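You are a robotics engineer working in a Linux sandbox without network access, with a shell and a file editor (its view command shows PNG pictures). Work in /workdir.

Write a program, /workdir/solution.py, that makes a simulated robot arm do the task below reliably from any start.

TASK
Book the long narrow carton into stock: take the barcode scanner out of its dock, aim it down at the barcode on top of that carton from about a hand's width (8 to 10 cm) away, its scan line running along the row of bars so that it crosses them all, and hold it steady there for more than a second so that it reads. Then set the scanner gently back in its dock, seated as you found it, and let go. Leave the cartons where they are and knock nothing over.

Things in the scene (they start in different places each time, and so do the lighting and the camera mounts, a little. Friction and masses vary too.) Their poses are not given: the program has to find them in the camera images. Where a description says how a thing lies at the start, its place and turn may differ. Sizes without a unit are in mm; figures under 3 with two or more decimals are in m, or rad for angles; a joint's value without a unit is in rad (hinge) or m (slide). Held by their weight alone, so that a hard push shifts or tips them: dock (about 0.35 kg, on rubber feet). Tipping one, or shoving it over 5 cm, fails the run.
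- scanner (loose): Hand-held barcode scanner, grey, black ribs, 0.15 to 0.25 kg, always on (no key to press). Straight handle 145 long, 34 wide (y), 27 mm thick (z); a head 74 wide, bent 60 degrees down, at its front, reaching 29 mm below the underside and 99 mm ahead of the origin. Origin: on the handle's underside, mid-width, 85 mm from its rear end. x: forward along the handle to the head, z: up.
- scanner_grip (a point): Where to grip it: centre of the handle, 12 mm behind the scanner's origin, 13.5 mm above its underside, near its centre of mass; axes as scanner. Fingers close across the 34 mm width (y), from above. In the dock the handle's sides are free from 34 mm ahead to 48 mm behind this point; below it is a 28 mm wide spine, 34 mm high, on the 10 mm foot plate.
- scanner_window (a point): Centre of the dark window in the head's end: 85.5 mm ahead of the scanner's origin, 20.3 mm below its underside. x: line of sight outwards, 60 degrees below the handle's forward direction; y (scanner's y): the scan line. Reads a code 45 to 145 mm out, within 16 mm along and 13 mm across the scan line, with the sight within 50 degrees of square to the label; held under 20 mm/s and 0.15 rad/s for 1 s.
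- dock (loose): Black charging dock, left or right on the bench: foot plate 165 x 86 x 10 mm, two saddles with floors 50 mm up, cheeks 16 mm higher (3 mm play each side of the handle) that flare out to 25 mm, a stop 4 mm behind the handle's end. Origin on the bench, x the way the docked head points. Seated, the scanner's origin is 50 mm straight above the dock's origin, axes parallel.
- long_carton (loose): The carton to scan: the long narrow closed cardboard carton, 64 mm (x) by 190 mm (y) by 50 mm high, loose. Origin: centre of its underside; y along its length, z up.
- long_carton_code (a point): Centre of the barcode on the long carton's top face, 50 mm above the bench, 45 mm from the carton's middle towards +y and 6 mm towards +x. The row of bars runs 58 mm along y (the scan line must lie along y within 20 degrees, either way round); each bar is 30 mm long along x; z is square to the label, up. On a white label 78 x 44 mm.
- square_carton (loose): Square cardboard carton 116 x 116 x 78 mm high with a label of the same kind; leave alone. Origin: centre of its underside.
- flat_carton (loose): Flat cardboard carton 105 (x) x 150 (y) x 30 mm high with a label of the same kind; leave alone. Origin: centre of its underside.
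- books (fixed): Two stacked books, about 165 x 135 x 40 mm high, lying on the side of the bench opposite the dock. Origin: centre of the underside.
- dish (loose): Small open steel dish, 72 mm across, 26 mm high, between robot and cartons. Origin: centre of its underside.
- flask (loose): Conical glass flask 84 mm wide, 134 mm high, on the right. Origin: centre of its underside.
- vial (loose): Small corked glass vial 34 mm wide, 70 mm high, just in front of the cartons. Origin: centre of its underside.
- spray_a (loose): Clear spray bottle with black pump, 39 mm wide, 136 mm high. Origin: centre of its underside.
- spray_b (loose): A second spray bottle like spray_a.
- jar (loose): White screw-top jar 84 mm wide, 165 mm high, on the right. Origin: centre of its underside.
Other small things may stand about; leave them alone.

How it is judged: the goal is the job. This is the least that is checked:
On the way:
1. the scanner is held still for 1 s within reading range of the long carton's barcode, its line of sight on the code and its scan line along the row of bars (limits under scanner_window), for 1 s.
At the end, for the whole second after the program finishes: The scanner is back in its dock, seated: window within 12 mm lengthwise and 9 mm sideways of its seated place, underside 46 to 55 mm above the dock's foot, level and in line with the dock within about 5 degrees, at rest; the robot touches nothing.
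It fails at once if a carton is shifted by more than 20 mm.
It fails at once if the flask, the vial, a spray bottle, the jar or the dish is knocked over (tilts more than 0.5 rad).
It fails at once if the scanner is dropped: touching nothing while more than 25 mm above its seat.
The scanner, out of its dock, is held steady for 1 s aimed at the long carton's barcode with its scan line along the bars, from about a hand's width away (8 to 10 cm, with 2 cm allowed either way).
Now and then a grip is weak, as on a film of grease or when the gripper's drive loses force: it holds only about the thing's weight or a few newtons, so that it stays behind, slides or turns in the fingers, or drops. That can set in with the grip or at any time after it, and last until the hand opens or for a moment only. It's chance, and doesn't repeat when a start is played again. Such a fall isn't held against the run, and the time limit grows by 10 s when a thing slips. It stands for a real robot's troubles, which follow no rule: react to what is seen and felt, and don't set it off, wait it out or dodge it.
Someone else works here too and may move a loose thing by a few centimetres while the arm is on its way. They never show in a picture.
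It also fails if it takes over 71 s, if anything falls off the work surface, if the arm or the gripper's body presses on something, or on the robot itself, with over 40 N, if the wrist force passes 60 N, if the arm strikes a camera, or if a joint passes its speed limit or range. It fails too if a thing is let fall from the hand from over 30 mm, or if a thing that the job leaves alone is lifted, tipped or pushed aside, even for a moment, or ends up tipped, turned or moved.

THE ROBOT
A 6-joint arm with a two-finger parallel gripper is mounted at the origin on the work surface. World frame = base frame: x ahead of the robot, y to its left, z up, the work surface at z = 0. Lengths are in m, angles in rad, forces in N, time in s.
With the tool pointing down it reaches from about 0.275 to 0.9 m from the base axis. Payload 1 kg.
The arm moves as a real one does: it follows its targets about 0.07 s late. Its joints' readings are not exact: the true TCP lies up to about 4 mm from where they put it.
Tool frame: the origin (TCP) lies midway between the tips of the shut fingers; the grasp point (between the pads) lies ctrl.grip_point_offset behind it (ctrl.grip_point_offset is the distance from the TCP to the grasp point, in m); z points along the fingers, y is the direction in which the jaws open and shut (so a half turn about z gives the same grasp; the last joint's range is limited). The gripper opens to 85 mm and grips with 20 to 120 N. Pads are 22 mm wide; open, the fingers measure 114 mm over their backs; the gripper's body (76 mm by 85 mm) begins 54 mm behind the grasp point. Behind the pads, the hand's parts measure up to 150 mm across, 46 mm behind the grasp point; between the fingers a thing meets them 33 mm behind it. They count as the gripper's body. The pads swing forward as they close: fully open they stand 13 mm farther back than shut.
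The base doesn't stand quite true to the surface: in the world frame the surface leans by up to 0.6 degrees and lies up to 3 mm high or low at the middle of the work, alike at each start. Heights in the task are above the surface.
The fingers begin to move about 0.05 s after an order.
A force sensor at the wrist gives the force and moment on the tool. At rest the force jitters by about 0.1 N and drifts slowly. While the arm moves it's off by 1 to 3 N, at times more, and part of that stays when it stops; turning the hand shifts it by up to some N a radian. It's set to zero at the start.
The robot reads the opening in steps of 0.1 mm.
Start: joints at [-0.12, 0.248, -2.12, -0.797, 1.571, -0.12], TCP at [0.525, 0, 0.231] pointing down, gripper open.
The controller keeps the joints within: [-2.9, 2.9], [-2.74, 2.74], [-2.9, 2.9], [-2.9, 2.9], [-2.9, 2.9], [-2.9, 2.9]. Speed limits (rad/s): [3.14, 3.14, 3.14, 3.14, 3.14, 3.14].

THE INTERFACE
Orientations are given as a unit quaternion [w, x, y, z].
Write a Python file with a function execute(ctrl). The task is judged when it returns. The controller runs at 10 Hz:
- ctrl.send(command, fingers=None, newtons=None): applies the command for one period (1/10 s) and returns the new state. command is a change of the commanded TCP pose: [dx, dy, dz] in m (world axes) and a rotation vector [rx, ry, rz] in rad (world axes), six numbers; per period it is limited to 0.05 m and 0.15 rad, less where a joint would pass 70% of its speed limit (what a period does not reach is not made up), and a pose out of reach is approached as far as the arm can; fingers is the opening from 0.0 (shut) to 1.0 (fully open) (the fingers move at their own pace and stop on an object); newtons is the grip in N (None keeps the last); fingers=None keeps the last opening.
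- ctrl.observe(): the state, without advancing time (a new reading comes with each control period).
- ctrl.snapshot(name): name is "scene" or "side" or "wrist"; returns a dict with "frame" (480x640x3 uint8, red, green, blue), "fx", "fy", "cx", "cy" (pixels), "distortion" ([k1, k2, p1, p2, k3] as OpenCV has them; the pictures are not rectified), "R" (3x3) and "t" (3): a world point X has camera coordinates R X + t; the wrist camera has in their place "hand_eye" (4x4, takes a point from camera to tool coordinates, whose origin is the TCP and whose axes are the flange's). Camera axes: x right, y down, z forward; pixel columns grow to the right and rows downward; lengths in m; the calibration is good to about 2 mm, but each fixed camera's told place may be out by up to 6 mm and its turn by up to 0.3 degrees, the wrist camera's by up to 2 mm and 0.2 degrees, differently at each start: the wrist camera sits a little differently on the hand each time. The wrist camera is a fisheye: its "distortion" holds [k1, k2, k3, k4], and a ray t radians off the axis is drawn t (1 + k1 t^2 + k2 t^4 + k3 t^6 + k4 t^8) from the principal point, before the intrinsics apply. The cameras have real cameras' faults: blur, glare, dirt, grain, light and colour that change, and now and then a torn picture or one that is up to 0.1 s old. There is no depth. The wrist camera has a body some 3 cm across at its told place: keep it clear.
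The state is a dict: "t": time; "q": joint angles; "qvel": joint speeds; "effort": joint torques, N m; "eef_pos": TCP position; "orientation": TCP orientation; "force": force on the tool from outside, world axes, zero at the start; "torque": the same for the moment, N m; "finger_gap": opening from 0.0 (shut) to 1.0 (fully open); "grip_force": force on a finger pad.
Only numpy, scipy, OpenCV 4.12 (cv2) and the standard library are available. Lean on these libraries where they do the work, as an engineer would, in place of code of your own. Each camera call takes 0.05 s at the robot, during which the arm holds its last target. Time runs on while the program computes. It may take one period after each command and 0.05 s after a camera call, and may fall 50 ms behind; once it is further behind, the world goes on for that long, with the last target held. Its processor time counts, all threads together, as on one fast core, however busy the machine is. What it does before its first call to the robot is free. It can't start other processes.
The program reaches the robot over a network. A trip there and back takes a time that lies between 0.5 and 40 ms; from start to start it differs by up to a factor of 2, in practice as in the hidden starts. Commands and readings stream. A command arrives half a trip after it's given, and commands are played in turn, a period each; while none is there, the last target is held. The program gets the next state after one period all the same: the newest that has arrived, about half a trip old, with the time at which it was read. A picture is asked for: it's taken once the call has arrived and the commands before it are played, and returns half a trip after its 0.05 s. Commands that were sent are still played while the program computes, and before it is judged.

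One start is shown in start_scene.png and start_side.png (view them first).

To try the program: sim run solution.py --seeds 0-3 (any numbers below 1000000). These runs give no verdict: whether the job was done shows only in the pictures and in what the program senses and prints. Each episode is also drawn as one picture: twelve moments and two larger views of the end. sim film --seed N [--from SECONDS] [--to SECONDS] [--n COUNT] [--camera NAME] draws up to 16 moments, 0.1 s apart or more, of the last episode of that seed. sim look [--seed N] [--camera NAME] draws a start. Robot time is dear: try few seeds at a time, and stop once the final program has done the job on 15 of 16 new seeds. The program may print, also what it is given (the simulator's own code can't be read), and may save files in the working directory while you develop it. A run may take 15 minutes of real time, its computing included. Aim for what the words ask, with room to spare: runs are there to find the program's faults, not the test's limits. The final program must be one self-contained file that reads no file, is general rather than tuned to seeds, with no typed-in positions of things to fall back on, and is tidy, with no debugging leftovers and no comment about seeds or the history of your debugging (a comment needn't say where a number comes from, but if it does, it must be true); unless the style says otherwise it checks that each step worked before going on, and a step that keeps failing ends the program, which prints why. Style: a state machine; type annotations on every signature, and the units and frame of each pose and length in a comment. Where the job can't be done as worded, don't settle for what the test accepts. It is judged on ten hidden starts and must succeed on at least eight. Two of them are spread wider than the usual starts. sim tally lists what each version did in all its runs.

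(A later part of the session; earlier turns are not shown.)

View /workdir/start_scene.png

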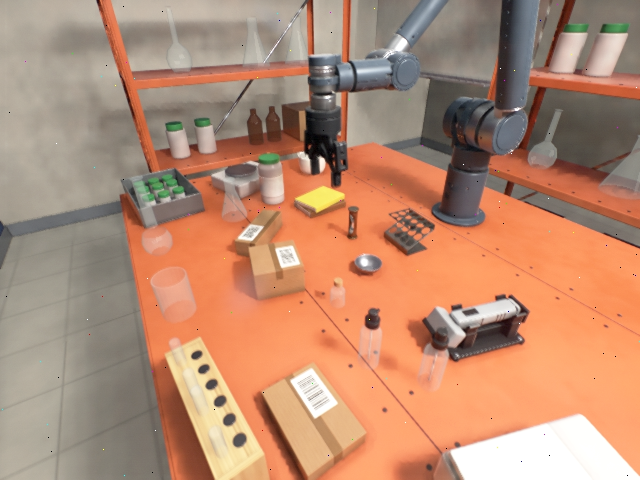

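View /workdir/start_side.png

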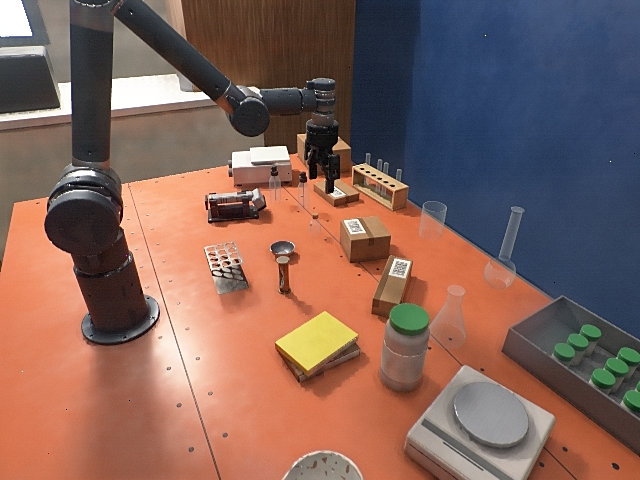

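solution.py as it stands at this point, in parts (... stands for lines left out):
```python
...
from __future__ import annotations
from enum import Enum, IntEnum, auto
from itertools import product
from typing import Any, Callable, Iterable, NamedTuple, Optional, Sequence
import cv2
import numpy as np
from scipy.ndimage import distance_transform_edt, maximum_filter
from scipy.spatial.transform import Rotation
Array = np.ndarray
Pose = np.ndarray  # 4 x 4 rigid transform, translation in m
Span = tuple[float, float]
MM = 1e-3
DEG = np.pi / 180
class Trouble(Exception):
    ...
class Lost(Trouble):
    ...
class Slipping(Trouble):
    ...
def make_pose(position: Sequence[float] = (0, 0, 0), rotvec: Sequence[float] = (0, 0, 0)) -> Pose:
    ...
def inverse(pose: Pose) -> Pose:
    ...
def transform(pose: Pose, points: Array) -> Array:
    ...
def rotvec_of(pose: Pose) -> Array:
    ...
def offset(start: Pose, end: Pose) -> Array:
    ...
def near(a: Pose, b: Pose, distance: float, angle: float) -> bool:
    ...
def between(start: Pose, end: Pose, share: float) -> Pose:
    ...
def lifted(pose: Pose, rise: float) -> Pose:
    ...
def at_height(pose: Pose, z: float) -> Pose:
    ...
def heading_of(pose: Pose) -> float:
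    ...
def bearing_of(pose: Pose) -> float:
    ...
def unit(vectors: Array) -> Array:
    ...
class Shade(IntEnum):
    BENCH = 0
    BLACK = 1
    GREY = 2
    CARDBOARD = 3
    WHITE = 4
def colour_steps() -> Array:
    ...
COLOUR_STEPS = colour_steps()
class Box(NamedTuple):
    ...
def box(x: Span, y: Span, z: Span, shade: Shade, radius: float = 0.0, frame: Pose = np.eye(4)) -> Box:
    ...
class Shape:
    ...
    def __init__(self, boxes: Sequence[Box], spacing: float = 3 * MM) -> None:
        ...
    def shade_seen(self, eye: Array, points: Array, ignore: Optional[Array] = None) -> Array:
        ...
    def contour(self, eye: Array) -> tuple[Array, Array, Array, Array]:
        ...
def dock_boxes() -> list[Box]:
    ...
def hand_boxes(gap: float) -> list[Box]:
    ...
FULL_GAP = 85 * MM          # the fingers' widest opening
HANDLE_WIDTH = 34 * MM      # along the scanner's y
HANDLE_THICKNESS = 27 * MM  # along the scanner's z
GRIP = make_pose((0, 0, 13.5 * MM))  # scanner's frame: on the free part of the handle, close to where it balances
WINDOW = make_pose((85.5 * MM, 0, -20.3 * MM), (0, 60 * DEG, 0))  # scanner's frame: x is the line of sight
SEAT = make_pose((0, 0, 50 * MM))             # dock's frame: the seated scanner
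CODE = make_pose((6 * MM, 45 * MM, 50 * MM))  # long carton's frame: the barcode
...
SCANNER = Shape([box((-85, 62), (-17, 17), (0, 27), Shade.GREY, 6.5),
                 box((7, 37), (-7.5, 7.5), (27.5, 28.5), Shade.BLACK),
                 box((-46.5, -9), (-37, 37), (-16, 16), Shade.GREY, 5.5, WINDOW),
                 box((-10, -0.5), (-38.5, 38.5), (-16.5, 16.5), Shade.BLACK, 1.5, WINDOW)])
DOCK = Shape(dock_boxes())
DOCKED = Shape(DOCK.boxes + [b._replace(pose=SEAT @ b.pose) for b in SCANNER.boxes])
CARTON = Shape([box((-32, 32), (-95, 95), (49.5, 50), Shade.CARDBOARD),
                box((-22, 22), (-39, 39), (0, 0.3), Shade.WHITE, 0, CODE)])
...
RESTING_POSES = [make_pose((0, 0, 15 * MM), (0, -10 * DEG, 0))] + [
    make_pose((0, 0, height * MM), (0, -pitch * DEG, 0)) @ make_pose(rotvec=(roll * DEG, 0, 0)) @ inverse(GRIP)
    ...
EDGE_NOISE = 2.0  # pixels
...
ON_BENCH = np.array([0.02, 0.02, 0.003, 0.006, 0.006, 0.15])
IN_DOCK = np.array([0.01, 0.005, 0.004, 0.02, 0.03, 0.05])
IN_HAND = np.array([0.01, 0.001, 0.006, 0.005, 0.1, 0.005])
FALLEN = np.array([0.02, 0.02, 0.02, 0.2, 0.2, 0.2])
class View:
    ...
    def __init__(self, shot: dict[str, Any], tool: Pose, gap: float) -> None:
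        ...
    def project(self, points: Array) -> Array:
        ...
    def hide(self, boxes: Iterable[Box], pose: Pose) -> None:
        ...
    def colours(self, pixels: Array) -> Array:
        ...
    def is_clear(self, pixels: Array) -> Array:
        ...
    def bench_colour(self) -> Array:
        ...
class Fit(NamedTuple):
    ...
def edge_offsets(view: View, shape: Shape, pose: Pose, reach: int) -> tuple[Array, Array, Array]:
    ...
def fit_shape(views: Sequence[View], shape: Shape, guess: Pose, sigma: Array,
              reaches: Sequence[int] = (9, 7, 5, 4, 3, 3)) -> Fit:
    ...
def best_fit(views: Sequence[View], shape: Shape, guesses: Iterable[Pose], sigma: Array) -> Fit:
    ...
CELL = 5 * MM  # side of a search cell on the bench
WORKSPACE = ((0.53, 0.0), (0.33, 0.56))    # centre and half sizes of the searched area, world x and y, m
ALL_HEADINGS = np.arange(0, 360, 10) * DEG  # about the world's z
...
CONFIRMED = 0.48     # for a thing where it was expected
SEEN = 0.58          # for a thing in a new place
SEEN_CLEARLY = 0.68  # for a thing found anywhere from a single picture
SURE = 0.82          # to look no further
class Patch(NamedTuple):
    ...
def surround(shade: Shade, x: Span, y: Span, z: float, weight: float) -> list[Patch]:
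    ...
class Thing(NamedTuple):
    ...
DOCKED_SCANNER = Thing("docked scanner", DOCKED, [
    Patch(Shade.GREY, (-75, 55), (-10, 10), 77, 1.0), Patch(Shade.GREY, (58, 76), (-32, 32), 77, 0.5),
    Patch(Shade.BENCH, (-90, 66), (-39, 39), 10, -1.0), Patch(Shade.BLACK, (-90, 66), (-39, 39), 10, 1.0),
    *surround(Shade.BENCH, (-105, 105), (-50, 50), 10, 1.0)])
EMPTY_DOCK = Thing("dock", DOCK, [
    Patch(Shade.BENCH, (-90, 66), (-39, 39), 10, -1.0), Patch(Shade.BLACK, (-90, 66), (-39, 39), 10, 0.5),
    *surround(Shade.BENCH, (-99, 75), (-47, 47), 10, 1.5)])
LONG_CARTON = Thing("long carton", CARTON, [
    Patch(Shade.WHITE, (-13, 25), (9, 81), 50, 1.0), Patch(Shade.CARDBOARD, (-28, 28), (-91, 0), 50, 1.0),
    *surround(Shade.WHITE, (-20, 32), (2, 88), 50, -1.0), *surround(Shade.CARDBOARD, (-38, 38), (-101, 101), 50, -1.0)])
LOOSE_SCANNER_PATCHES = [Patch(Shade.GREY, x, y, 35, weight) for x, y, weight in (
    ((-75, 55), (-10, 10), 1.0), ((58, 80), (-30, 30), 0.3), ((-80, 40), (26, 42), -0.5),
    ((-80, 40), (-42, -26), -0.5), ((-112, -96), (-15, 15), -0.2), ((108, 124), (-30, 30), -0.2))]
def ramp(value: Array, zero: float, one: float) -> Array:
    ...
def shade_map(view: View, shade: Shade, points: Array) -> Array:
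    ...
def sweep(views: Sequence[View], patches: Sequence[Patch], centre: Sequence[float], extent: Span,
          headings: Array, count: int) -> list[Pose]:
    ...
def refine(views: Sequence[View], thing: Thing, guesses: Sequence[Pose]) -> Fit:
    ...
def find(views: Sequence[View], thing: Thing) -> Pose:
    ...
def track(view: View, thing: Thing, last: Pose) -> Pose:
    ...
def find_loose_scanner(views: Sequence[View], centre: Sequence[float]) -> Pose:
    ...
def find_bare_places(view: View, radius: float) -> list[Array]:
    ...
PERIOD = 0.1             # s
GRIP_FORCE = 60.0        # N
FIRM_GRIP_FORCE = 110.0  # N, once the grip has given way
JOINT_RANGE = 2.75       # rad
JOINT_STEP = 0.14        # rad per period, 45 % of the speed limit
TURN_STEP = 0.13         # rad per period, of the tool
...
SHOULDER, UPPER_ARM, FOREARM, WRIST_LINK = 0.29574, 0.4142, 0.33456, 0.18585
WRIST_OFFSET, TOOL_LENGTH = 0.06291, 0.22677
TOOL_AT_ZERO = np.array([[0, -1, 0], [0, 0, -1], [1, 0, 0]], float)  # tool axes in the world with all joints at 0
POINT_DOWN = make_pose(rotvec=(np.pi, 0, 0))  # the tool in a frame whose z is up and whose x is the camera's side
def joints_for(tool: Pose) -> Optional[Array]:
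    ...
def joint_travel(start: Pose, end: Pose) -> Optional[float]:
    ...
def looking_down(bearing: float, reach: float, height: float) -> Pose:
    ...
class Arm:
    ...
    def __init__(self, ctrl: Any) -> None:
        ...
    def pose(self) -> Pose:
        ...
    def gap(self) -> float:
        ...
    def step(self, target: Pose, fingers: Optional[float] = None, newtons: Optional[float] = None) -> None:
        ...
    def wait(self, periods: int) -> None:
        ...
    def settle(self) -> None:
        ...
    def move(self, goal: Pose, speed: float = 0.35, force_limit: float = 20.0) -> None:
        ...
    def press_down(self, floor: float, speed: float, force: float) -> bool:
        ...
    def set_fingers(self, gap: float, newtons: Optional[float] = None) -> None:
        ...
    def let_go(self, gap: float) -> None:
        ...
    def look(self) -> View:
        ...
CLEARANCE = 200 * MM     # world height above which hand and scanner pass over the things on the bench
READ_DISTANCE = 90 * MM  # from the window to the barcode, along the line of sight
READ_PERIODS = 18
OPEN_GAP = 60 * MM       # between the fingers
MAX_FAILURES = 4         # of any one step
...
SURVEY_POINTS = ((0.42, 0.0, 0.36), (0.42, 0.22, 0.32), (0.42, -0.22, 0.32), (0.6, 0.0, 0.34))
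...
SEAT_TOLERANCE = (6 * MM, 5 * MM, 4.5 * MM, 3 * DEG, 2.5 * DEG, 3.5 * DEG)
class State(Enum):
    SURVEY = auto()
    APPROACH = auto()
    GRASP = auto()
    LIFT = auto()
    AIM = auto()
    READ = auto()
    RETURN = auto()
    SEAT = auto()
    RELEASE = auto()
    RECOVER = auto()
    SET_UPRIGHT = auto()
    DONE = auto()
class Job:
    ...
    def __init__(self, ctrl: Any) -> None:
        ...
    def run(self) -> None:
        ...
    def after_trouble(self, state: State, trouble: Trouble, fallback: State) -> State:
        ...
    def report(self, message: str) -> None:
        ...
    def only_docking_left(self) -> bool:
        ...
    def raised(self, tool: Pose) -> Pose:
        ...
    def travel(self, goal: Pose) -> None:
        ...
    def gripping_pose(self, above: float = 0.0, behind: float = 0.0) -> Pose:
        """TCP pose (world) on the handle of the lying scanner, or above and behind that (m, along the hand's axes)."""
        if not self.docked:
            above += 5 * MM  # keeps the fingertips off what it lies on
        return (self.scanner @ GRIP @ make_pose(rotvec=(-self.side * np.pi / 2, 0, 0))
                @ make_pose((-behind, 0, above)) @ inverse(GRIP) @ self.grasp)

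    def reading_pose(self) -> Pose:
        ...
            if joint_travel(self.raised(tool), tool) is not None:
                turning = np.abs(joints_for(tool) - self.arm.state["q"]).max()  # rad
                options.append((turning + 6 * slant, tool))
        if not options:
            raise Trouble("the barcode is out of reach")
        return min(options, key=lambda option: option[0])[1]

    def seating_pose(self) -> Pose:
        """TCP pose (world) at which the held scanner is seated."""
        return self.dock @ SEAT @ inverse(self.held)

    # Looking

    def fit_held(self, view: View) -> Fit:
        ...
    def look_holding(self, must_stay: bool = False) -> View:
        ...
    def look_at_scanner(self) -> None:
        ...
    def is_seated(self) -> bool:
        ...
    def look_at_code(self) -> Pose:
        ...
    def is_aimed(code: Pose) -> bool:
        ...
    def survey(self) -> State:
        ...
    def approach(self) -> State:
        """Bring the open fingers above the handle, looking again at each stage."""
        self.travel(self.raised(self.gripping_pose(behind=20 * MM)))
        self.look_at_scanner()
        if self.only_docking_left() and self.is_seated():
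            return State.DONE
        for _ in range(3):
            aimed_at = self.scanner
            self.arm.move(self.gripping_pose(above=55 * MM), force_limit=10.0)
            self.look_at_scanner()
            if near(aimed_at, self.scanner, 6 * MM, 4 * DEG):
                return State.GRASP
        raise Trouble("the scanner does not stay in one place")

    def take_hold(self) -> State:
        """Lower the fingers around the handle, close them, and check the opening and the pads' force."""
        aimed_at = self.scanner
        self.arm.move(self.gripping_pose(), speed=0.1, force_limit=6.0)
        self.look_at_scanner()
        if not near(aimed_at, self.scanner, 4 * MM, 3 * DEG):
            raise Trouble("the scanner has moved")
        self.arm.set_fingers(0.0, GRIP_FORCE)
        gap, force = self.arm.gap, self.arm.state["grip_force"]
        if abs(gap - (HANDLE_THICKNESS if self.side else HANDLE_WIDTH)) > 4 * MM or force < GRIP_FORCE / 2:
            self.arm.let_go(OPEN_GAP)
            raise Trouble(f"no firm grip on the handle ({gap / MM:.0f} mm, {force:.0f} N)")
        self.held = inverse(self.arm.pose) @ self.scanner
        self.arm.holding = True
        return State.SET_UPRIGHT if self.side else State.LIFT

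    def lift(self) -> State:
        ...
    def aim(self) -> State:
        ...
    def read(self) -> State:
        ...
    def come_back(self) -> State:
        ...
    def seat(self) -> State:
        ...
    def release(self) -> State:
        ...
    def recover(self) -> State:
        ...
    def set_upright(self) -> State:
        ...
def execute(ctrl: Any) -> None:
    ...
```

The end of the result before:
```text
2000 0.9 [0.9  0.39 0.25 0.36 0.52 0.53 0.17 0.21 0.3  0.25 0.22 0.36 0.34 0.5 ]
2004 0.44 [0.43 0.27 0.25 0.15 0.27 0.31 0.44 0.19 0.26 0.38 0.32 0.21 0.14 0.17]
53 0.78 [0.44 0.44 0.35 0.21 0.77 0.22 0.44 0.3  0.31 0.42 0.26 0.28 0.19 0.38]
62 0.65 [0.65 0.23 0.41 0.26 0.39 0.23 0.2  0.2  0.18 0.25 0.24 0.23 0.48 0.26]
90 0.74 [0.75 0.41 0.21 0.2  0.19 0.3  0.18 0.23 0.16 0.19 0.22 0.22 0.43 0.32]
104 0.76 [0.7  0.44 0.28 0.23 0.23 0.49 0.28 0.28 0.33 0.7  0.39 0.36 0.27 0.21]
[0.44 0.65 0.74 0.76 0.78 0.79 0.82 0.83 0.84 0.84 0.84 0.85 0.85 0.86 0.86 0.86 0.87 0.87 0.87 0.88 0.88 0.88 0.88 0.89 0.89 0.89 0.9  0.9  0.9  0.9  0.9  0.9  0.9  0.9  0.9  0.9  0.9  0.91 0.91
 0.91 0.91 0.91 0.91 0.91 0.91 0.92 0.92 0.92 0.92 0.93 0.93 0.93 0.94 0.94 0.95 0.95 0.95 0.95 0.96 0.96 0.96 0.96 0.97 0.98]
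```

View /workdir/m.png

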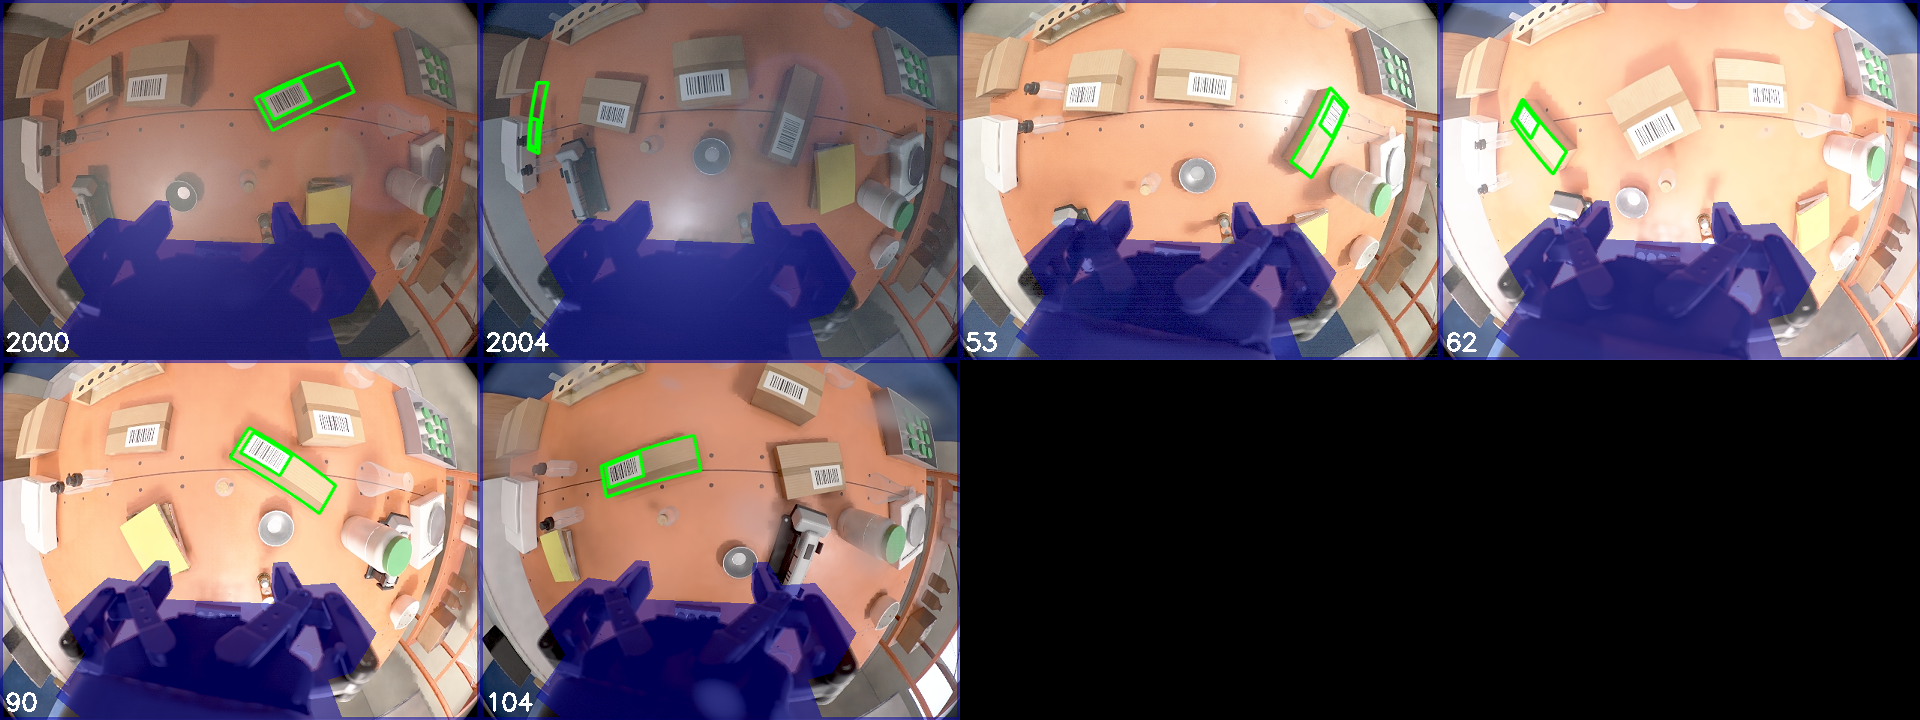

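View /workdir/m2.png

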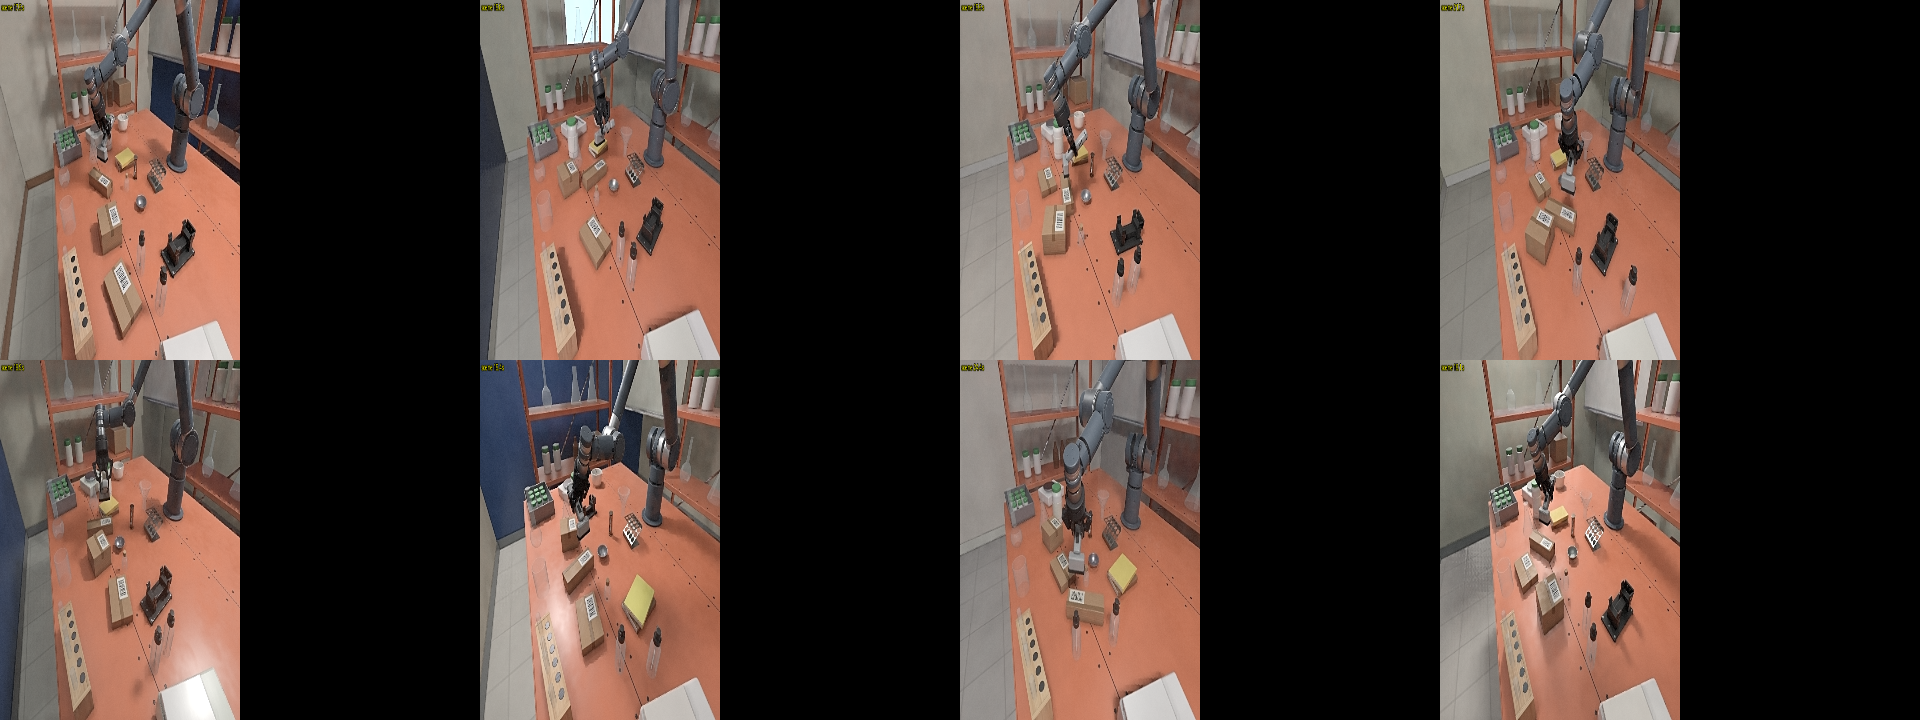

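```bash
cd /workdir; sim run solution.py --seeds 2008-2015 | grep -v -e printed
```

```text
seed 2008: ran (30.01 s, 3.17 s of it while the program computed)
  peaks (forces smoothed over 0.04 s; joint_speed as a share of its limit): {'wrist_N': 2.76, 'joint_speed': 0.4}
     18.0 s  Held on the barcode from 89 mm, 0.5 mm off its centre.
     28.6 s  Done; the scanner lies 0.2 mm along, 0.6 mm across and 0.5 degrees from its seat.
seed 2009: ran (28.55 s, 1.11 s of it while the program computed)
  peaks (forces smoothed over 0.04 s; joint_speed as a share of its limit): {'wrist_N': 3.19, 'joint_speed': 0.3}
     16.4 s  Held on the barcode from 90 mm, 0.5 mm off its centre.
     27.2 s  Done; the scanner lies 0.1 mm along, -0.8 mm across and 0.2 degrees from its seat.
seed 2010: ran (28.22 s, 1.07 s of it while the program computed)
  peaks (forces smoothed over 0.04 s; joint_speed as a share of its limit): {'wrist_N': 3.29, 'joint_speed': 0.35}
     16.1 s  Held on the barcode from 90 mm, 1.1 mm off its centre.
     26.9 s  Done; the scanner lies 0.2 mm along, -0.5 mm across and 0.3 degrees from its seat.
seed 2011: ran (36.56 s, 1.97 s of it while the program computed)
  peaks (forces smoothed over 0.04 s; joint_speed as a share of its limit): {'wrist_N': 3.42, 'joint_speed': 0.34}
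     11.2 s  LIFT failed: the scanner shifted in the fingers.
     24.3 s  Held on the barcode from 90 mm, 0.7 mm off its centre.
     35.2 s  Done; the scanner lies 0.6 mm along, -0.8 mm across and 0.6 degrees from its seat.
seed 2012: ran (31.33 s, 1.19 s of it while the program computed)
  peaks (forces smoothed over 0.04 s; joint_speed as a share of its limit): {'wrist_N': 3.76, 'joint_speed': 0.3}
     17.9 s  Held on the barcode from 91 mm, 0.9 mm off its centre.
     30.0 s  Done; the scanner lies 0.4 mm along, -0.7 mm across and 0.3 degrees from its seat.
seed 2013: ran (29.2 s, 1.07 s of it while the program computed)
  peaks (forces smoothed over 0.04 s; joint_speed as a share of its limit): {'wrist_N': 2.74, 'joint_speed': 0.38}
     16.9 s  Held on the barcode from 90 mm, 0.9 mm off its centre.
     27.8 s  Done; the scanner lies 0.7 mm along, -0.6 mm across and 0.4 degrees from its seat.
seed 2014: ran (28.78 s, 1.03 s of it while the program computed)
  peaks (forces smoothed over 0.04 s; joint_speed as a share of its limit): {'wrist_N': 3.08, 'joint_speed': 0.28}
     16.6 s  Held on the barcode from 90 mm, 0.9 mm off its centre.
     27.4 s  Done; the scanner lies 0.3 mm along, -1.4 mm across and 0.4 degrees from its seat.
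seed 2015: ran (31.6 s, 1.47 s of it while the program computed)
  peaks (forces smoothed over 0.04 s; joint_speed as a share of its limit): {'wrist_N': 3.03, 'joint_speed': 0.3}
     18.1 s  Held on the barcode from 89 mm, 0.9 mm off its centre.
     30.2 s  Done; the scanner lies 0.6 mm along, 0.5 mm across and 0.3 degrees from its seat.
seed 2008 drawn, picture: /workdir/pics/film_47_2008.png
seed 2009 drawn, picture: /workdir/pics/film_47_2009.png
seed 2010 drawn, picture: /workdir/pics/film_47_2010.png
seed 2011 drawn, picture: /workdir/pics/film_47_2011.png
seed 2012 drawn, picture: /workdir/pics/film_47_2012.png
seed 2013 drawn, picture: /workdir/pics/film_47_2013.png
seed 2014 drawn, picture: /workdir/pics/film_47_2014.png
seed 2015 drawn, picture: /workdir/pics/film_47_2015.png
8 run
```

```bash
cd /workdir; python3 -c "
import cv2,numpy as np
I=[cv2.imread(f'pics/film_47_{s}.png') for s in range(2008,2016)]
E=[cv2.resize(i[675:,:600],(480,360)) for i in I]
cv2.imwrite('m.png',np.vstack([np.hstack(E[:4]),np.hstack(E[4:])]))"; cp $(sim film --seed 2011 --from 8.6 --to 11.0 --n 4 --camera wrist | sed 's/picture: //') m2.png
(cat solution.py; echo "DROP_AFTER=[2.2,5.3]"; cat drop.py) > devdrop.py; sim run devdrop.py --seeds 90,101 | grep -v printed; sim tally
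```

View /workdir/m.png

View /workdir/m2.png

```text
seed 90: ran (51.1 s, 3.05 s of it while the program computed)
  peaks (forces smoothed over 0.04 s; joint_speed as a share of its limit): {'wrist_N': 20.39, 'joint_speed': 0.41}
    drop planned at 16.6667
     17.1 s  READ failed: the scanner slipped out of the fingers.
     26.3 s  GRASP failed: the hand met something on its way.
     39.0 s  Held on the barcode from 90 mm, 0.4 mm off its centre.
     49.7 s  Done; the scanner lies 0.2 mm along, -0.3 mm across and 0.4 degrees from its seat.
seed 101: ran (45.93 s, 2.46 s of it while the program computed)
  peaks (forces smoothed over 0.04 s; joint_speed as a share of its limit): {'wrist_N': 42.13, 'joint_speed': 0.38}
    drop planned at 15.425
     15.8 s  READ failed: the scanner slipped out of the fingers.
     23.3 s  APPROACH failed: the hand met something on its way.
     30.4 s  APPROACH failed: the hand met something on its way.
     37.5 s  APPROACH failed: the hand met something on its way.
     44.6 s  APPROACH failed: the hand met something on its way.
     44.6 s  Giving up after 4 failures of APPROACH.
     44.6 s  The job is not done.
seed 90 drawn, picture: /workdir/pics/film_49_90.png
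seed 101 drawn, picture: /workdir/pics/film_49_101.png
2 run
versions 1-1: 1 runs
version 2, probe2.py: 1 runs, on seeds 1; peak wrist force 10 N, highest fall 0 mm, largest shift of a thing to be left alone 0 mm
version 3, dev.py: 3 runs, on seeds 2,5,37; peak wrist force 4 N, highest fall 0 mm, largest shift of a thing to be left alone 0 mm
version 4, dev.py: 6 runs, on seeds 2,8,11,23,30-31; peak wrist force 8 N, highest fall 0 mm, largest shift of a thing to be left alone 0 mm
version 5, devdrop.py: 4 runs, on seeds 2,8,11,30; peak wrist force 6 N, highest fall 146 mm, largest shift of a thing to be left alone 1 mm
version 6, devweak.py: 1 runs, on seeds 3; peak wrist force 3 N, highest fall 111 mm, largest shift of a thing to be left alone 13 mm
version 7, devturn.py: 2 runs, on seeds 3,6; peak wrist force 4 N, highest fall 0 mm, largest shift of a thing to be left alone 0 mm
version 8, dev.py: 8 runs, on seeds 100-107; peak wrist force 8 N, highest fall 0 mm, largest shift of a thing to be left alone 0 mm
version 9, devweak.py: 1 runs, on seeds 3; peak wrist force 4 N, highest fall 0 mm, largest shift of a thing to be left alone 0 mm
version 10, devside.py: 2 runs, on seeds 3,100; peak wrist force 3 N, highest fall 28 mm, largest shift of a thing to be left alone 0 mm
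version 11, devside.py: 2 runs, on seeds 3,100; peak wrist force 6 N, highest fall 2 mm, largest shift of a thing to be left alone 0 mm
version 12, solution.py as it stands: 16 runs, on seeds 2000-2015; peak wrist force 4 N, highest fall 0 mm, largest shift of a thing to be left alone 0 mm
version 13, devdrop.py: 2 runs, on seeds 90,101; peak wrist force 42 N, highest fall 66 mm, largest shift of a thing to be left alone 2 mm
```

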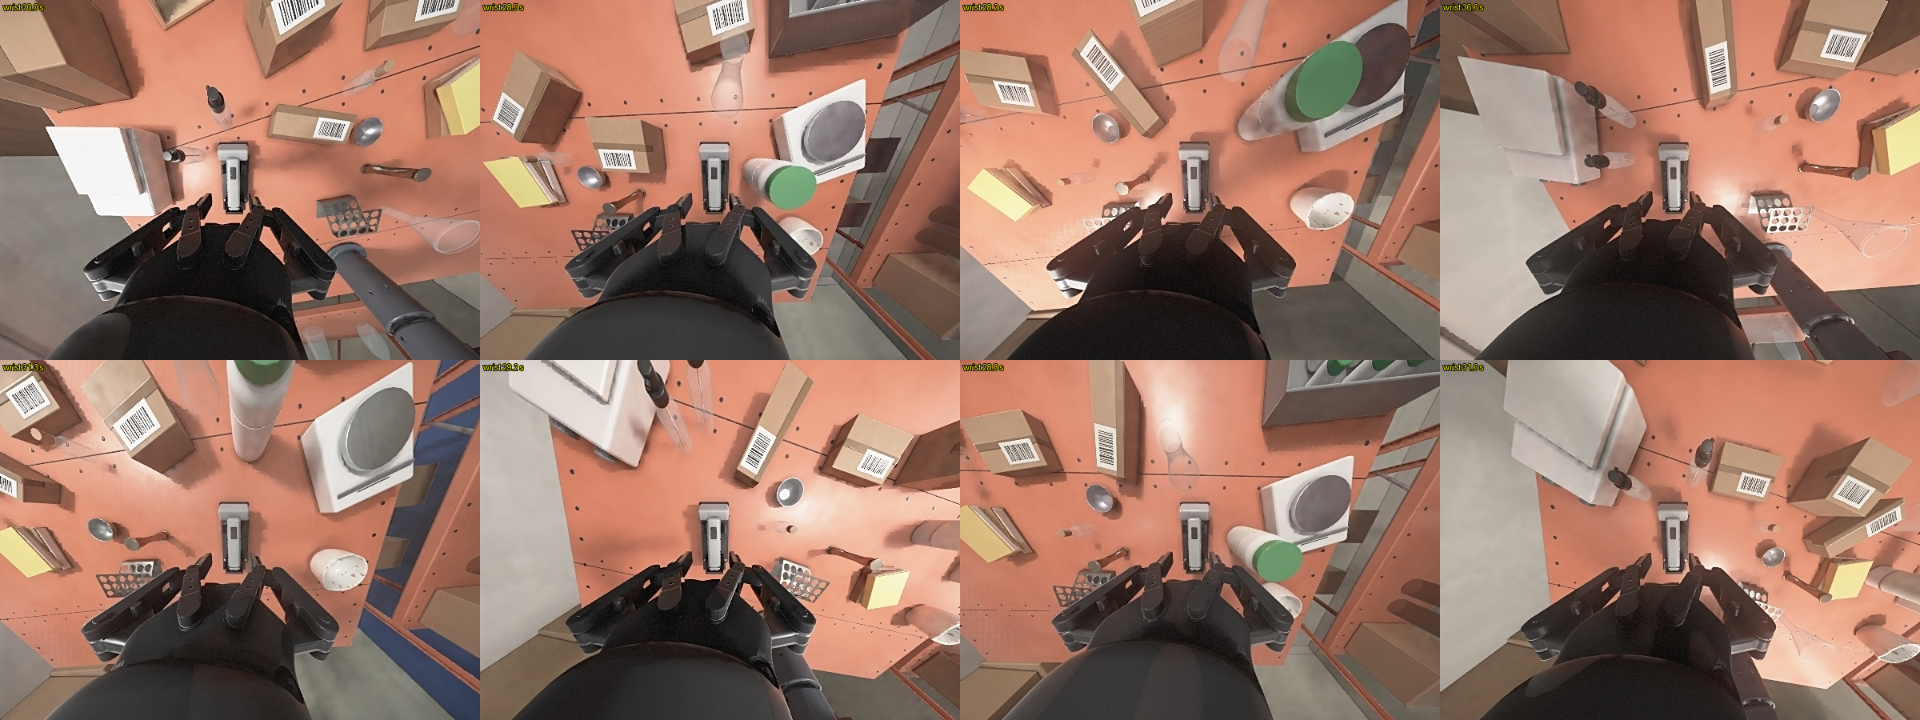

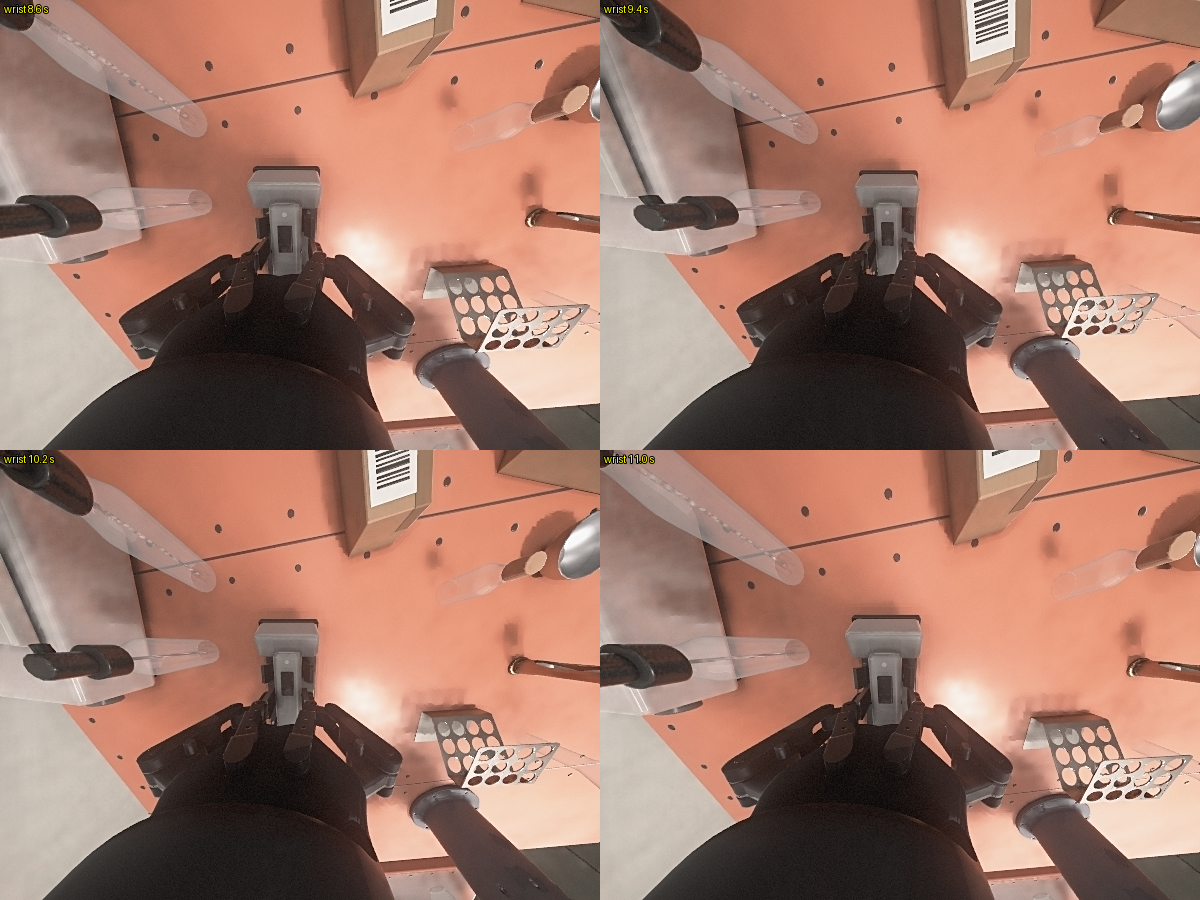

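```bash
cd /workdir; cp $(sim film --seed 101 --from 21.6 --to 22.9 --n 4 --camera scene | sed 's/picture: //') a.png; cp $(sim film --seed 101 --from 21.6 --to 22.9 --n 4 --camera side | sed 's/picture: //') b.png; cp $(sim film --seed 90 --from 24.6 --to 25.9 --n 4 --camera side | sed 's/picture: //') c.png;  cp $(sim film --seed 90 --from 24.6 --to 25.9 --n 4 --camera wrist | sed 's/picture: //') d.png; python3 -c "
import cv2,numpy as np
cv2.imwrite('m.png',np.hstack([cv2.imread(x+'.png') for x in 'ab']));cv2.imwrite('m2.png',np.hstack([cv2.imread(x+'.png') for x in 'cd']))"
```

View /workdir/m.png

View /workdir/m2.png

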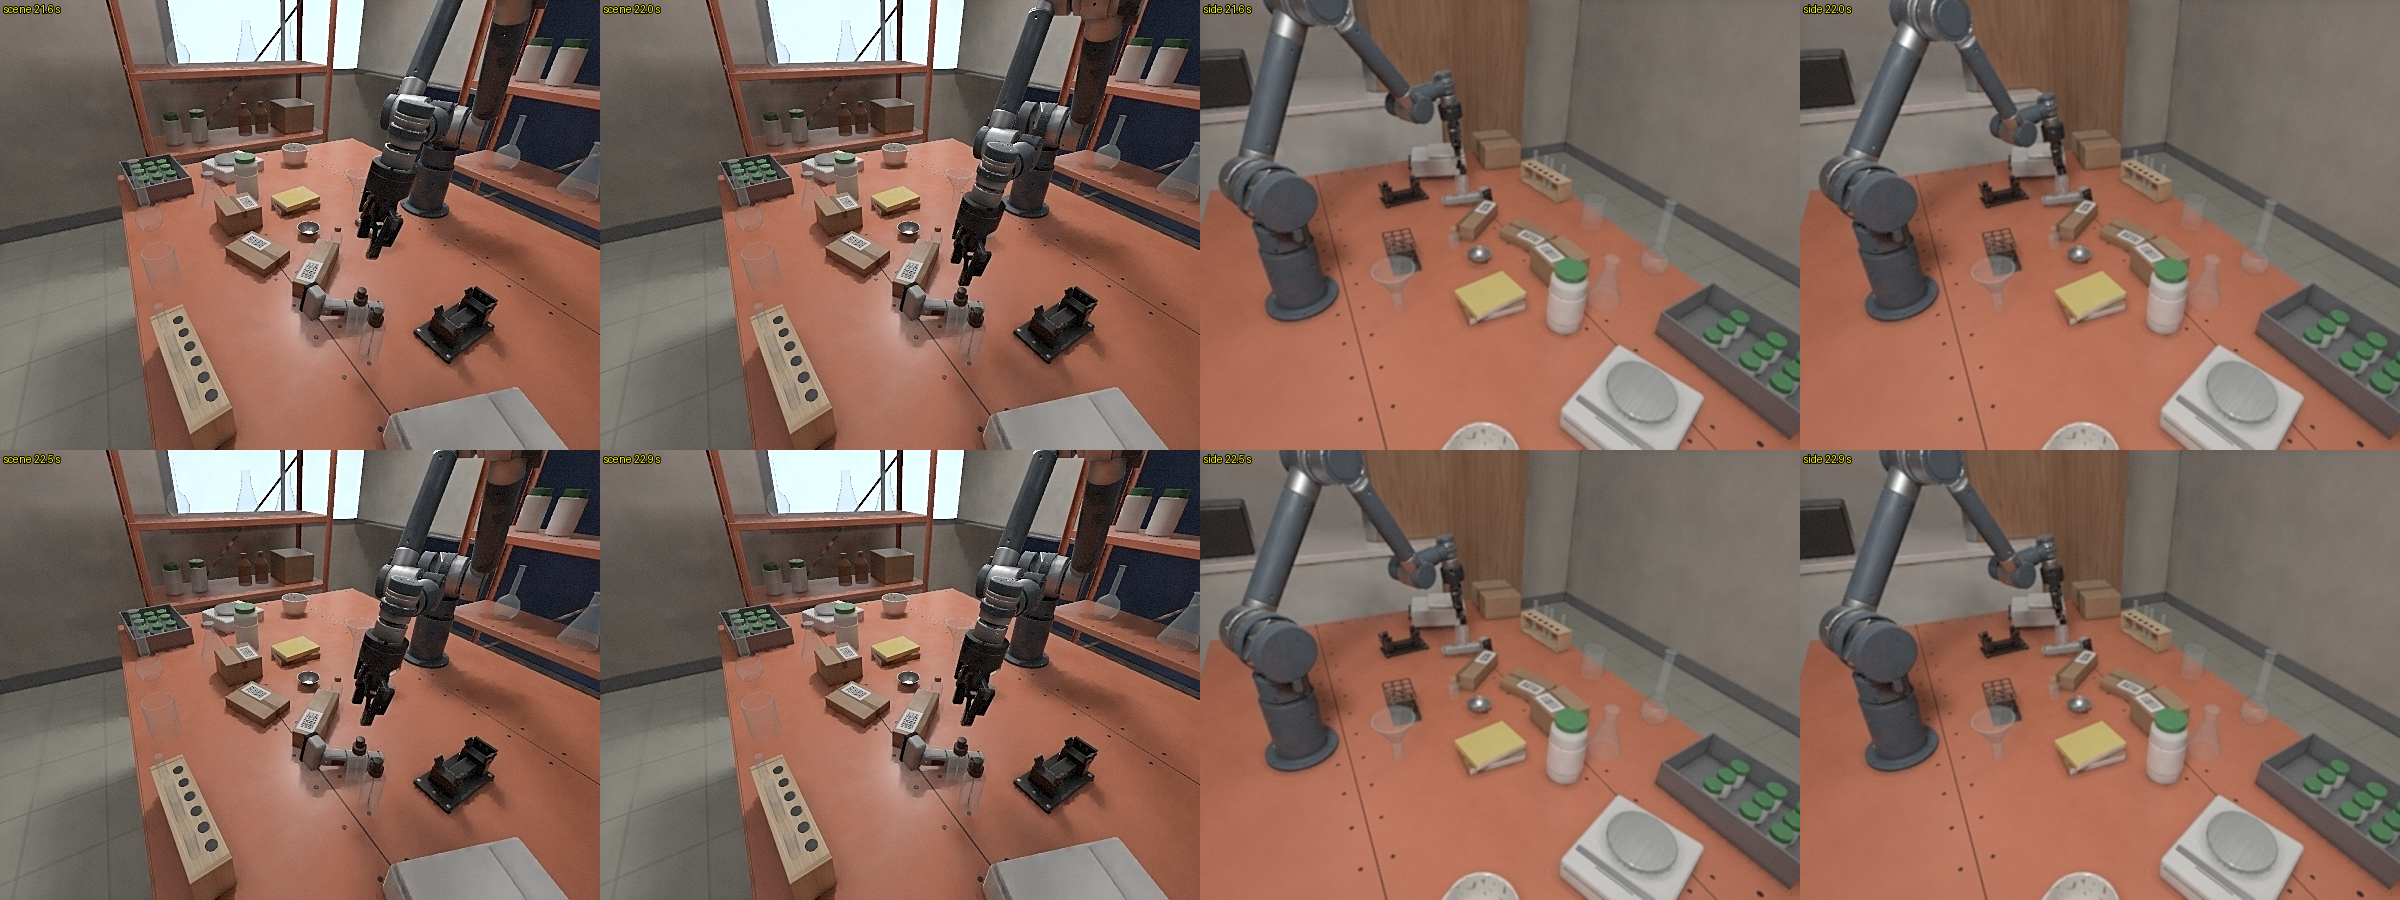

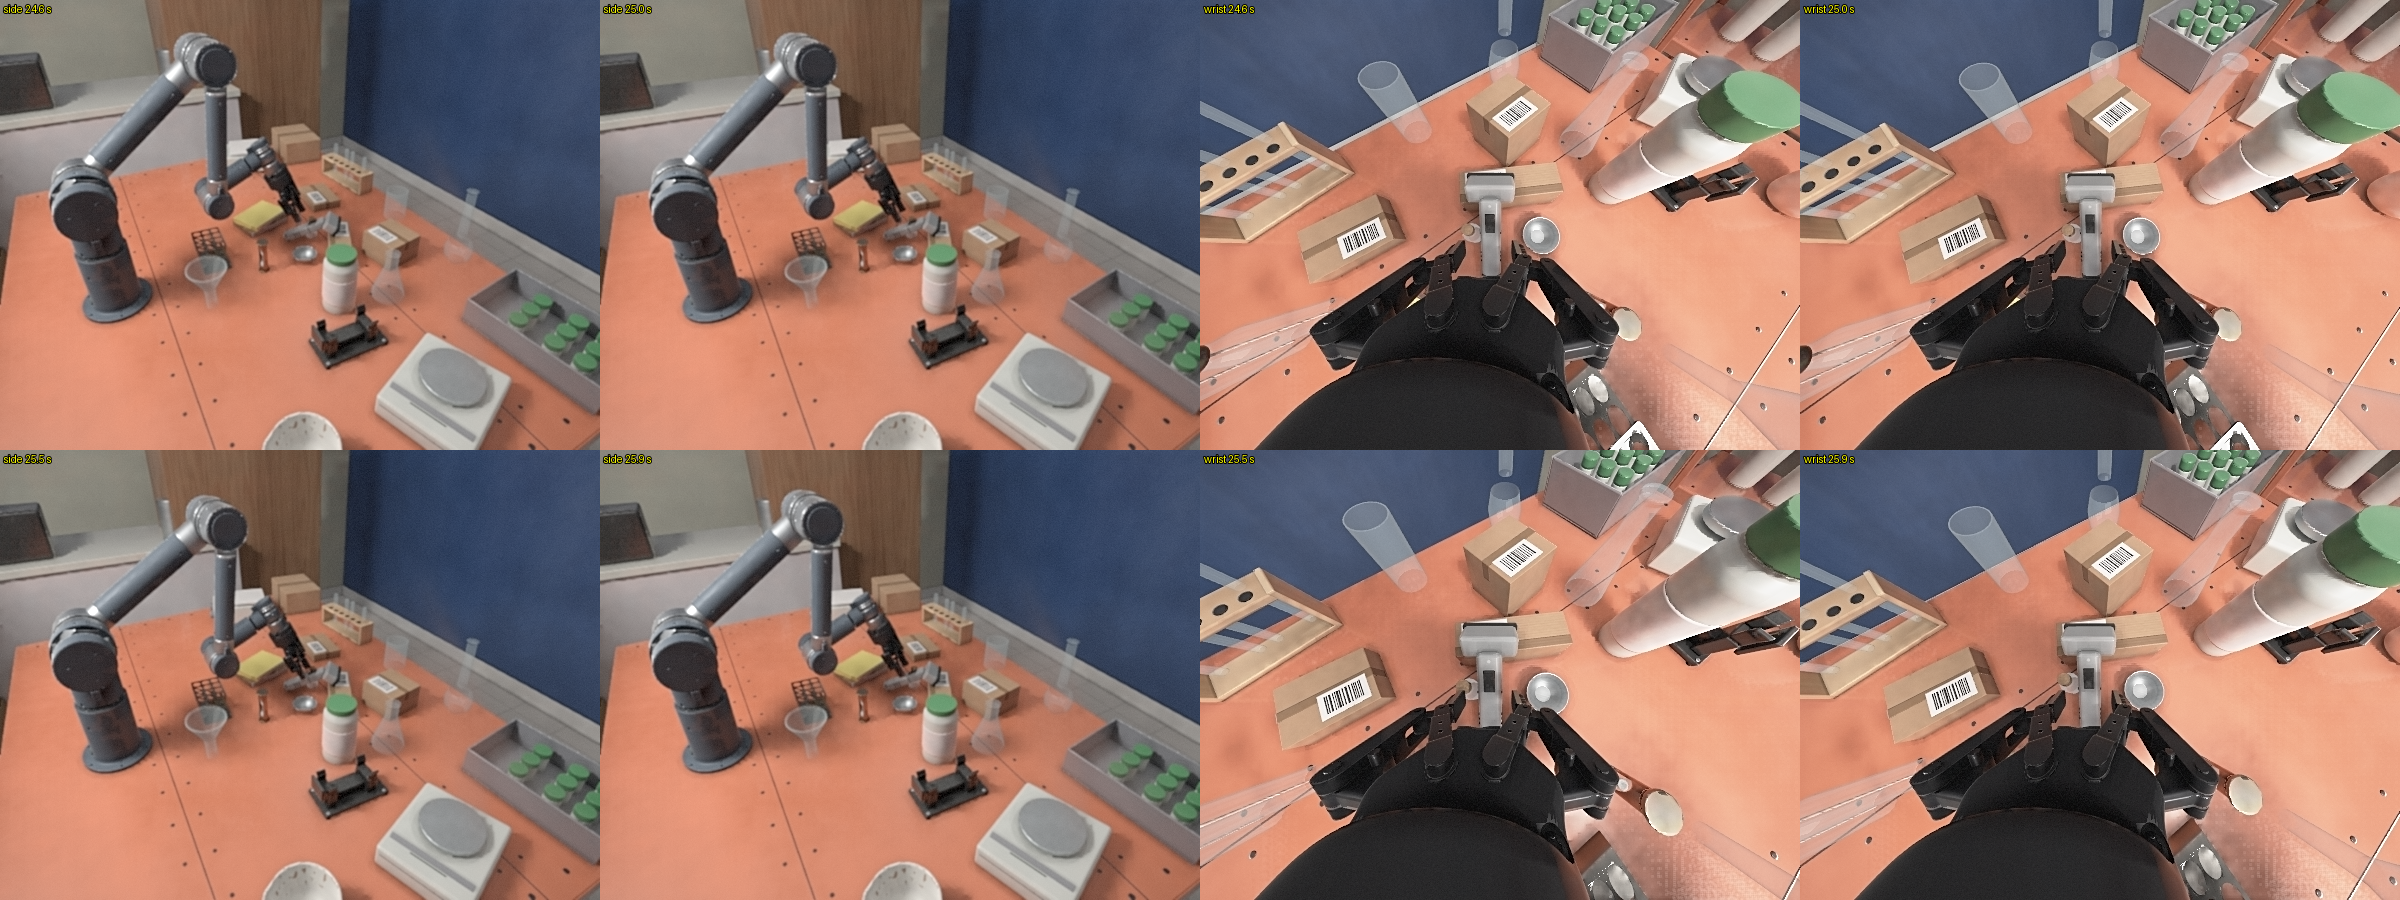

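```bash
cd /workdir; python3 - <<'E'
s=open('solution.py').read()
def rep(a,b):
    global s
    assert s.count(a)==1,(a,s.count(a)); s=s.replace(a,b)
rep('''            above += 5 * MM  # keeps the fingertips off what it lies on
''','''            above += 5 * MM  # keeps the fingertips off what it lies on
            misses = self.failures[State.APPROACH] + self.failures[State.GRASP]
            behind += 20 * MM * min(misses, 2)  # there may be more room for the hand farther back
''')
rep('''    def seating_pose(''','''    def descend(self, above: float, speed: float) -> None:
        """Lower the open hand at speed (m/s) to a height (m) above the handle; slower if the scanner has fallen."""
        if self.docked:
            self.arm.move(self.gripping_pose(above), speed, force_limit=10.0 if above else 6.0)
        else:
            self.arm.move(self.gripping_pose(above), min(speed, 0.06), force_limit=4.0)

    def seating_pose(''')
rep("self.arm.move(self.gripping_pose(above=55 * MM), force_limit=10.0)","self.descend(above=55 * MM, speed=0.35)")
rep("self.arm.move(self.gripping_pose(), speed=0.1, force_limit=6.0)","self.descend(above=0.0, speed=0.1)")
open('solution.py','w').write(s)
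E
(cat solution.py; echo "DROP_AFTER=[2.2,5.3]"; cat drop.py) > devdrop.py; sim run devdrop.py --seeds 90,101 | grep -v printed; sim tally | tail -1
```

```text
seed 90: ran (49.28 s, 2.86 s of it while the program computed)
  peaks (forces smoothed over 0.04 s; joint_speed as a share of its limit): {'wrist_N': 3.11, 'joint_speed': 0.42}
    drop planned at 16.8167
     17.2 s  READ failed: the scanner slipped out of the fingers.
     37.4 s  Held on the barcode from 90 mm, 0.7 mm off its centre.
     47.9 s  Done; the scanner lies -0.1 mm along, -0.3 mm across and 0.5 degrees from its seat.
seed 101: stopped at 71.00 s: out of time (71.0 s, 2.12 s of it while the program computed)
  peaks (forces smoothed over 0.04 s; joint_speed as a share of its limit): {'wrist_N': 8.76, 'joint_speed': 0.42}
    drop planned at 15.208300000000001
     15.6 s  READ failed: the scanner slipped out of the fingers.
     24.3 s  APPROACH failed: the hand met something on its way.
     35.0 s  GRASP failed: the scanner has moved.
seed 90 drawn, picture: /workdir/pics/film_51_90.png
seed 101 drawn, picture: /workdir/pics/film_51_101.png
2 run
The program as it stands hasn't run.
```

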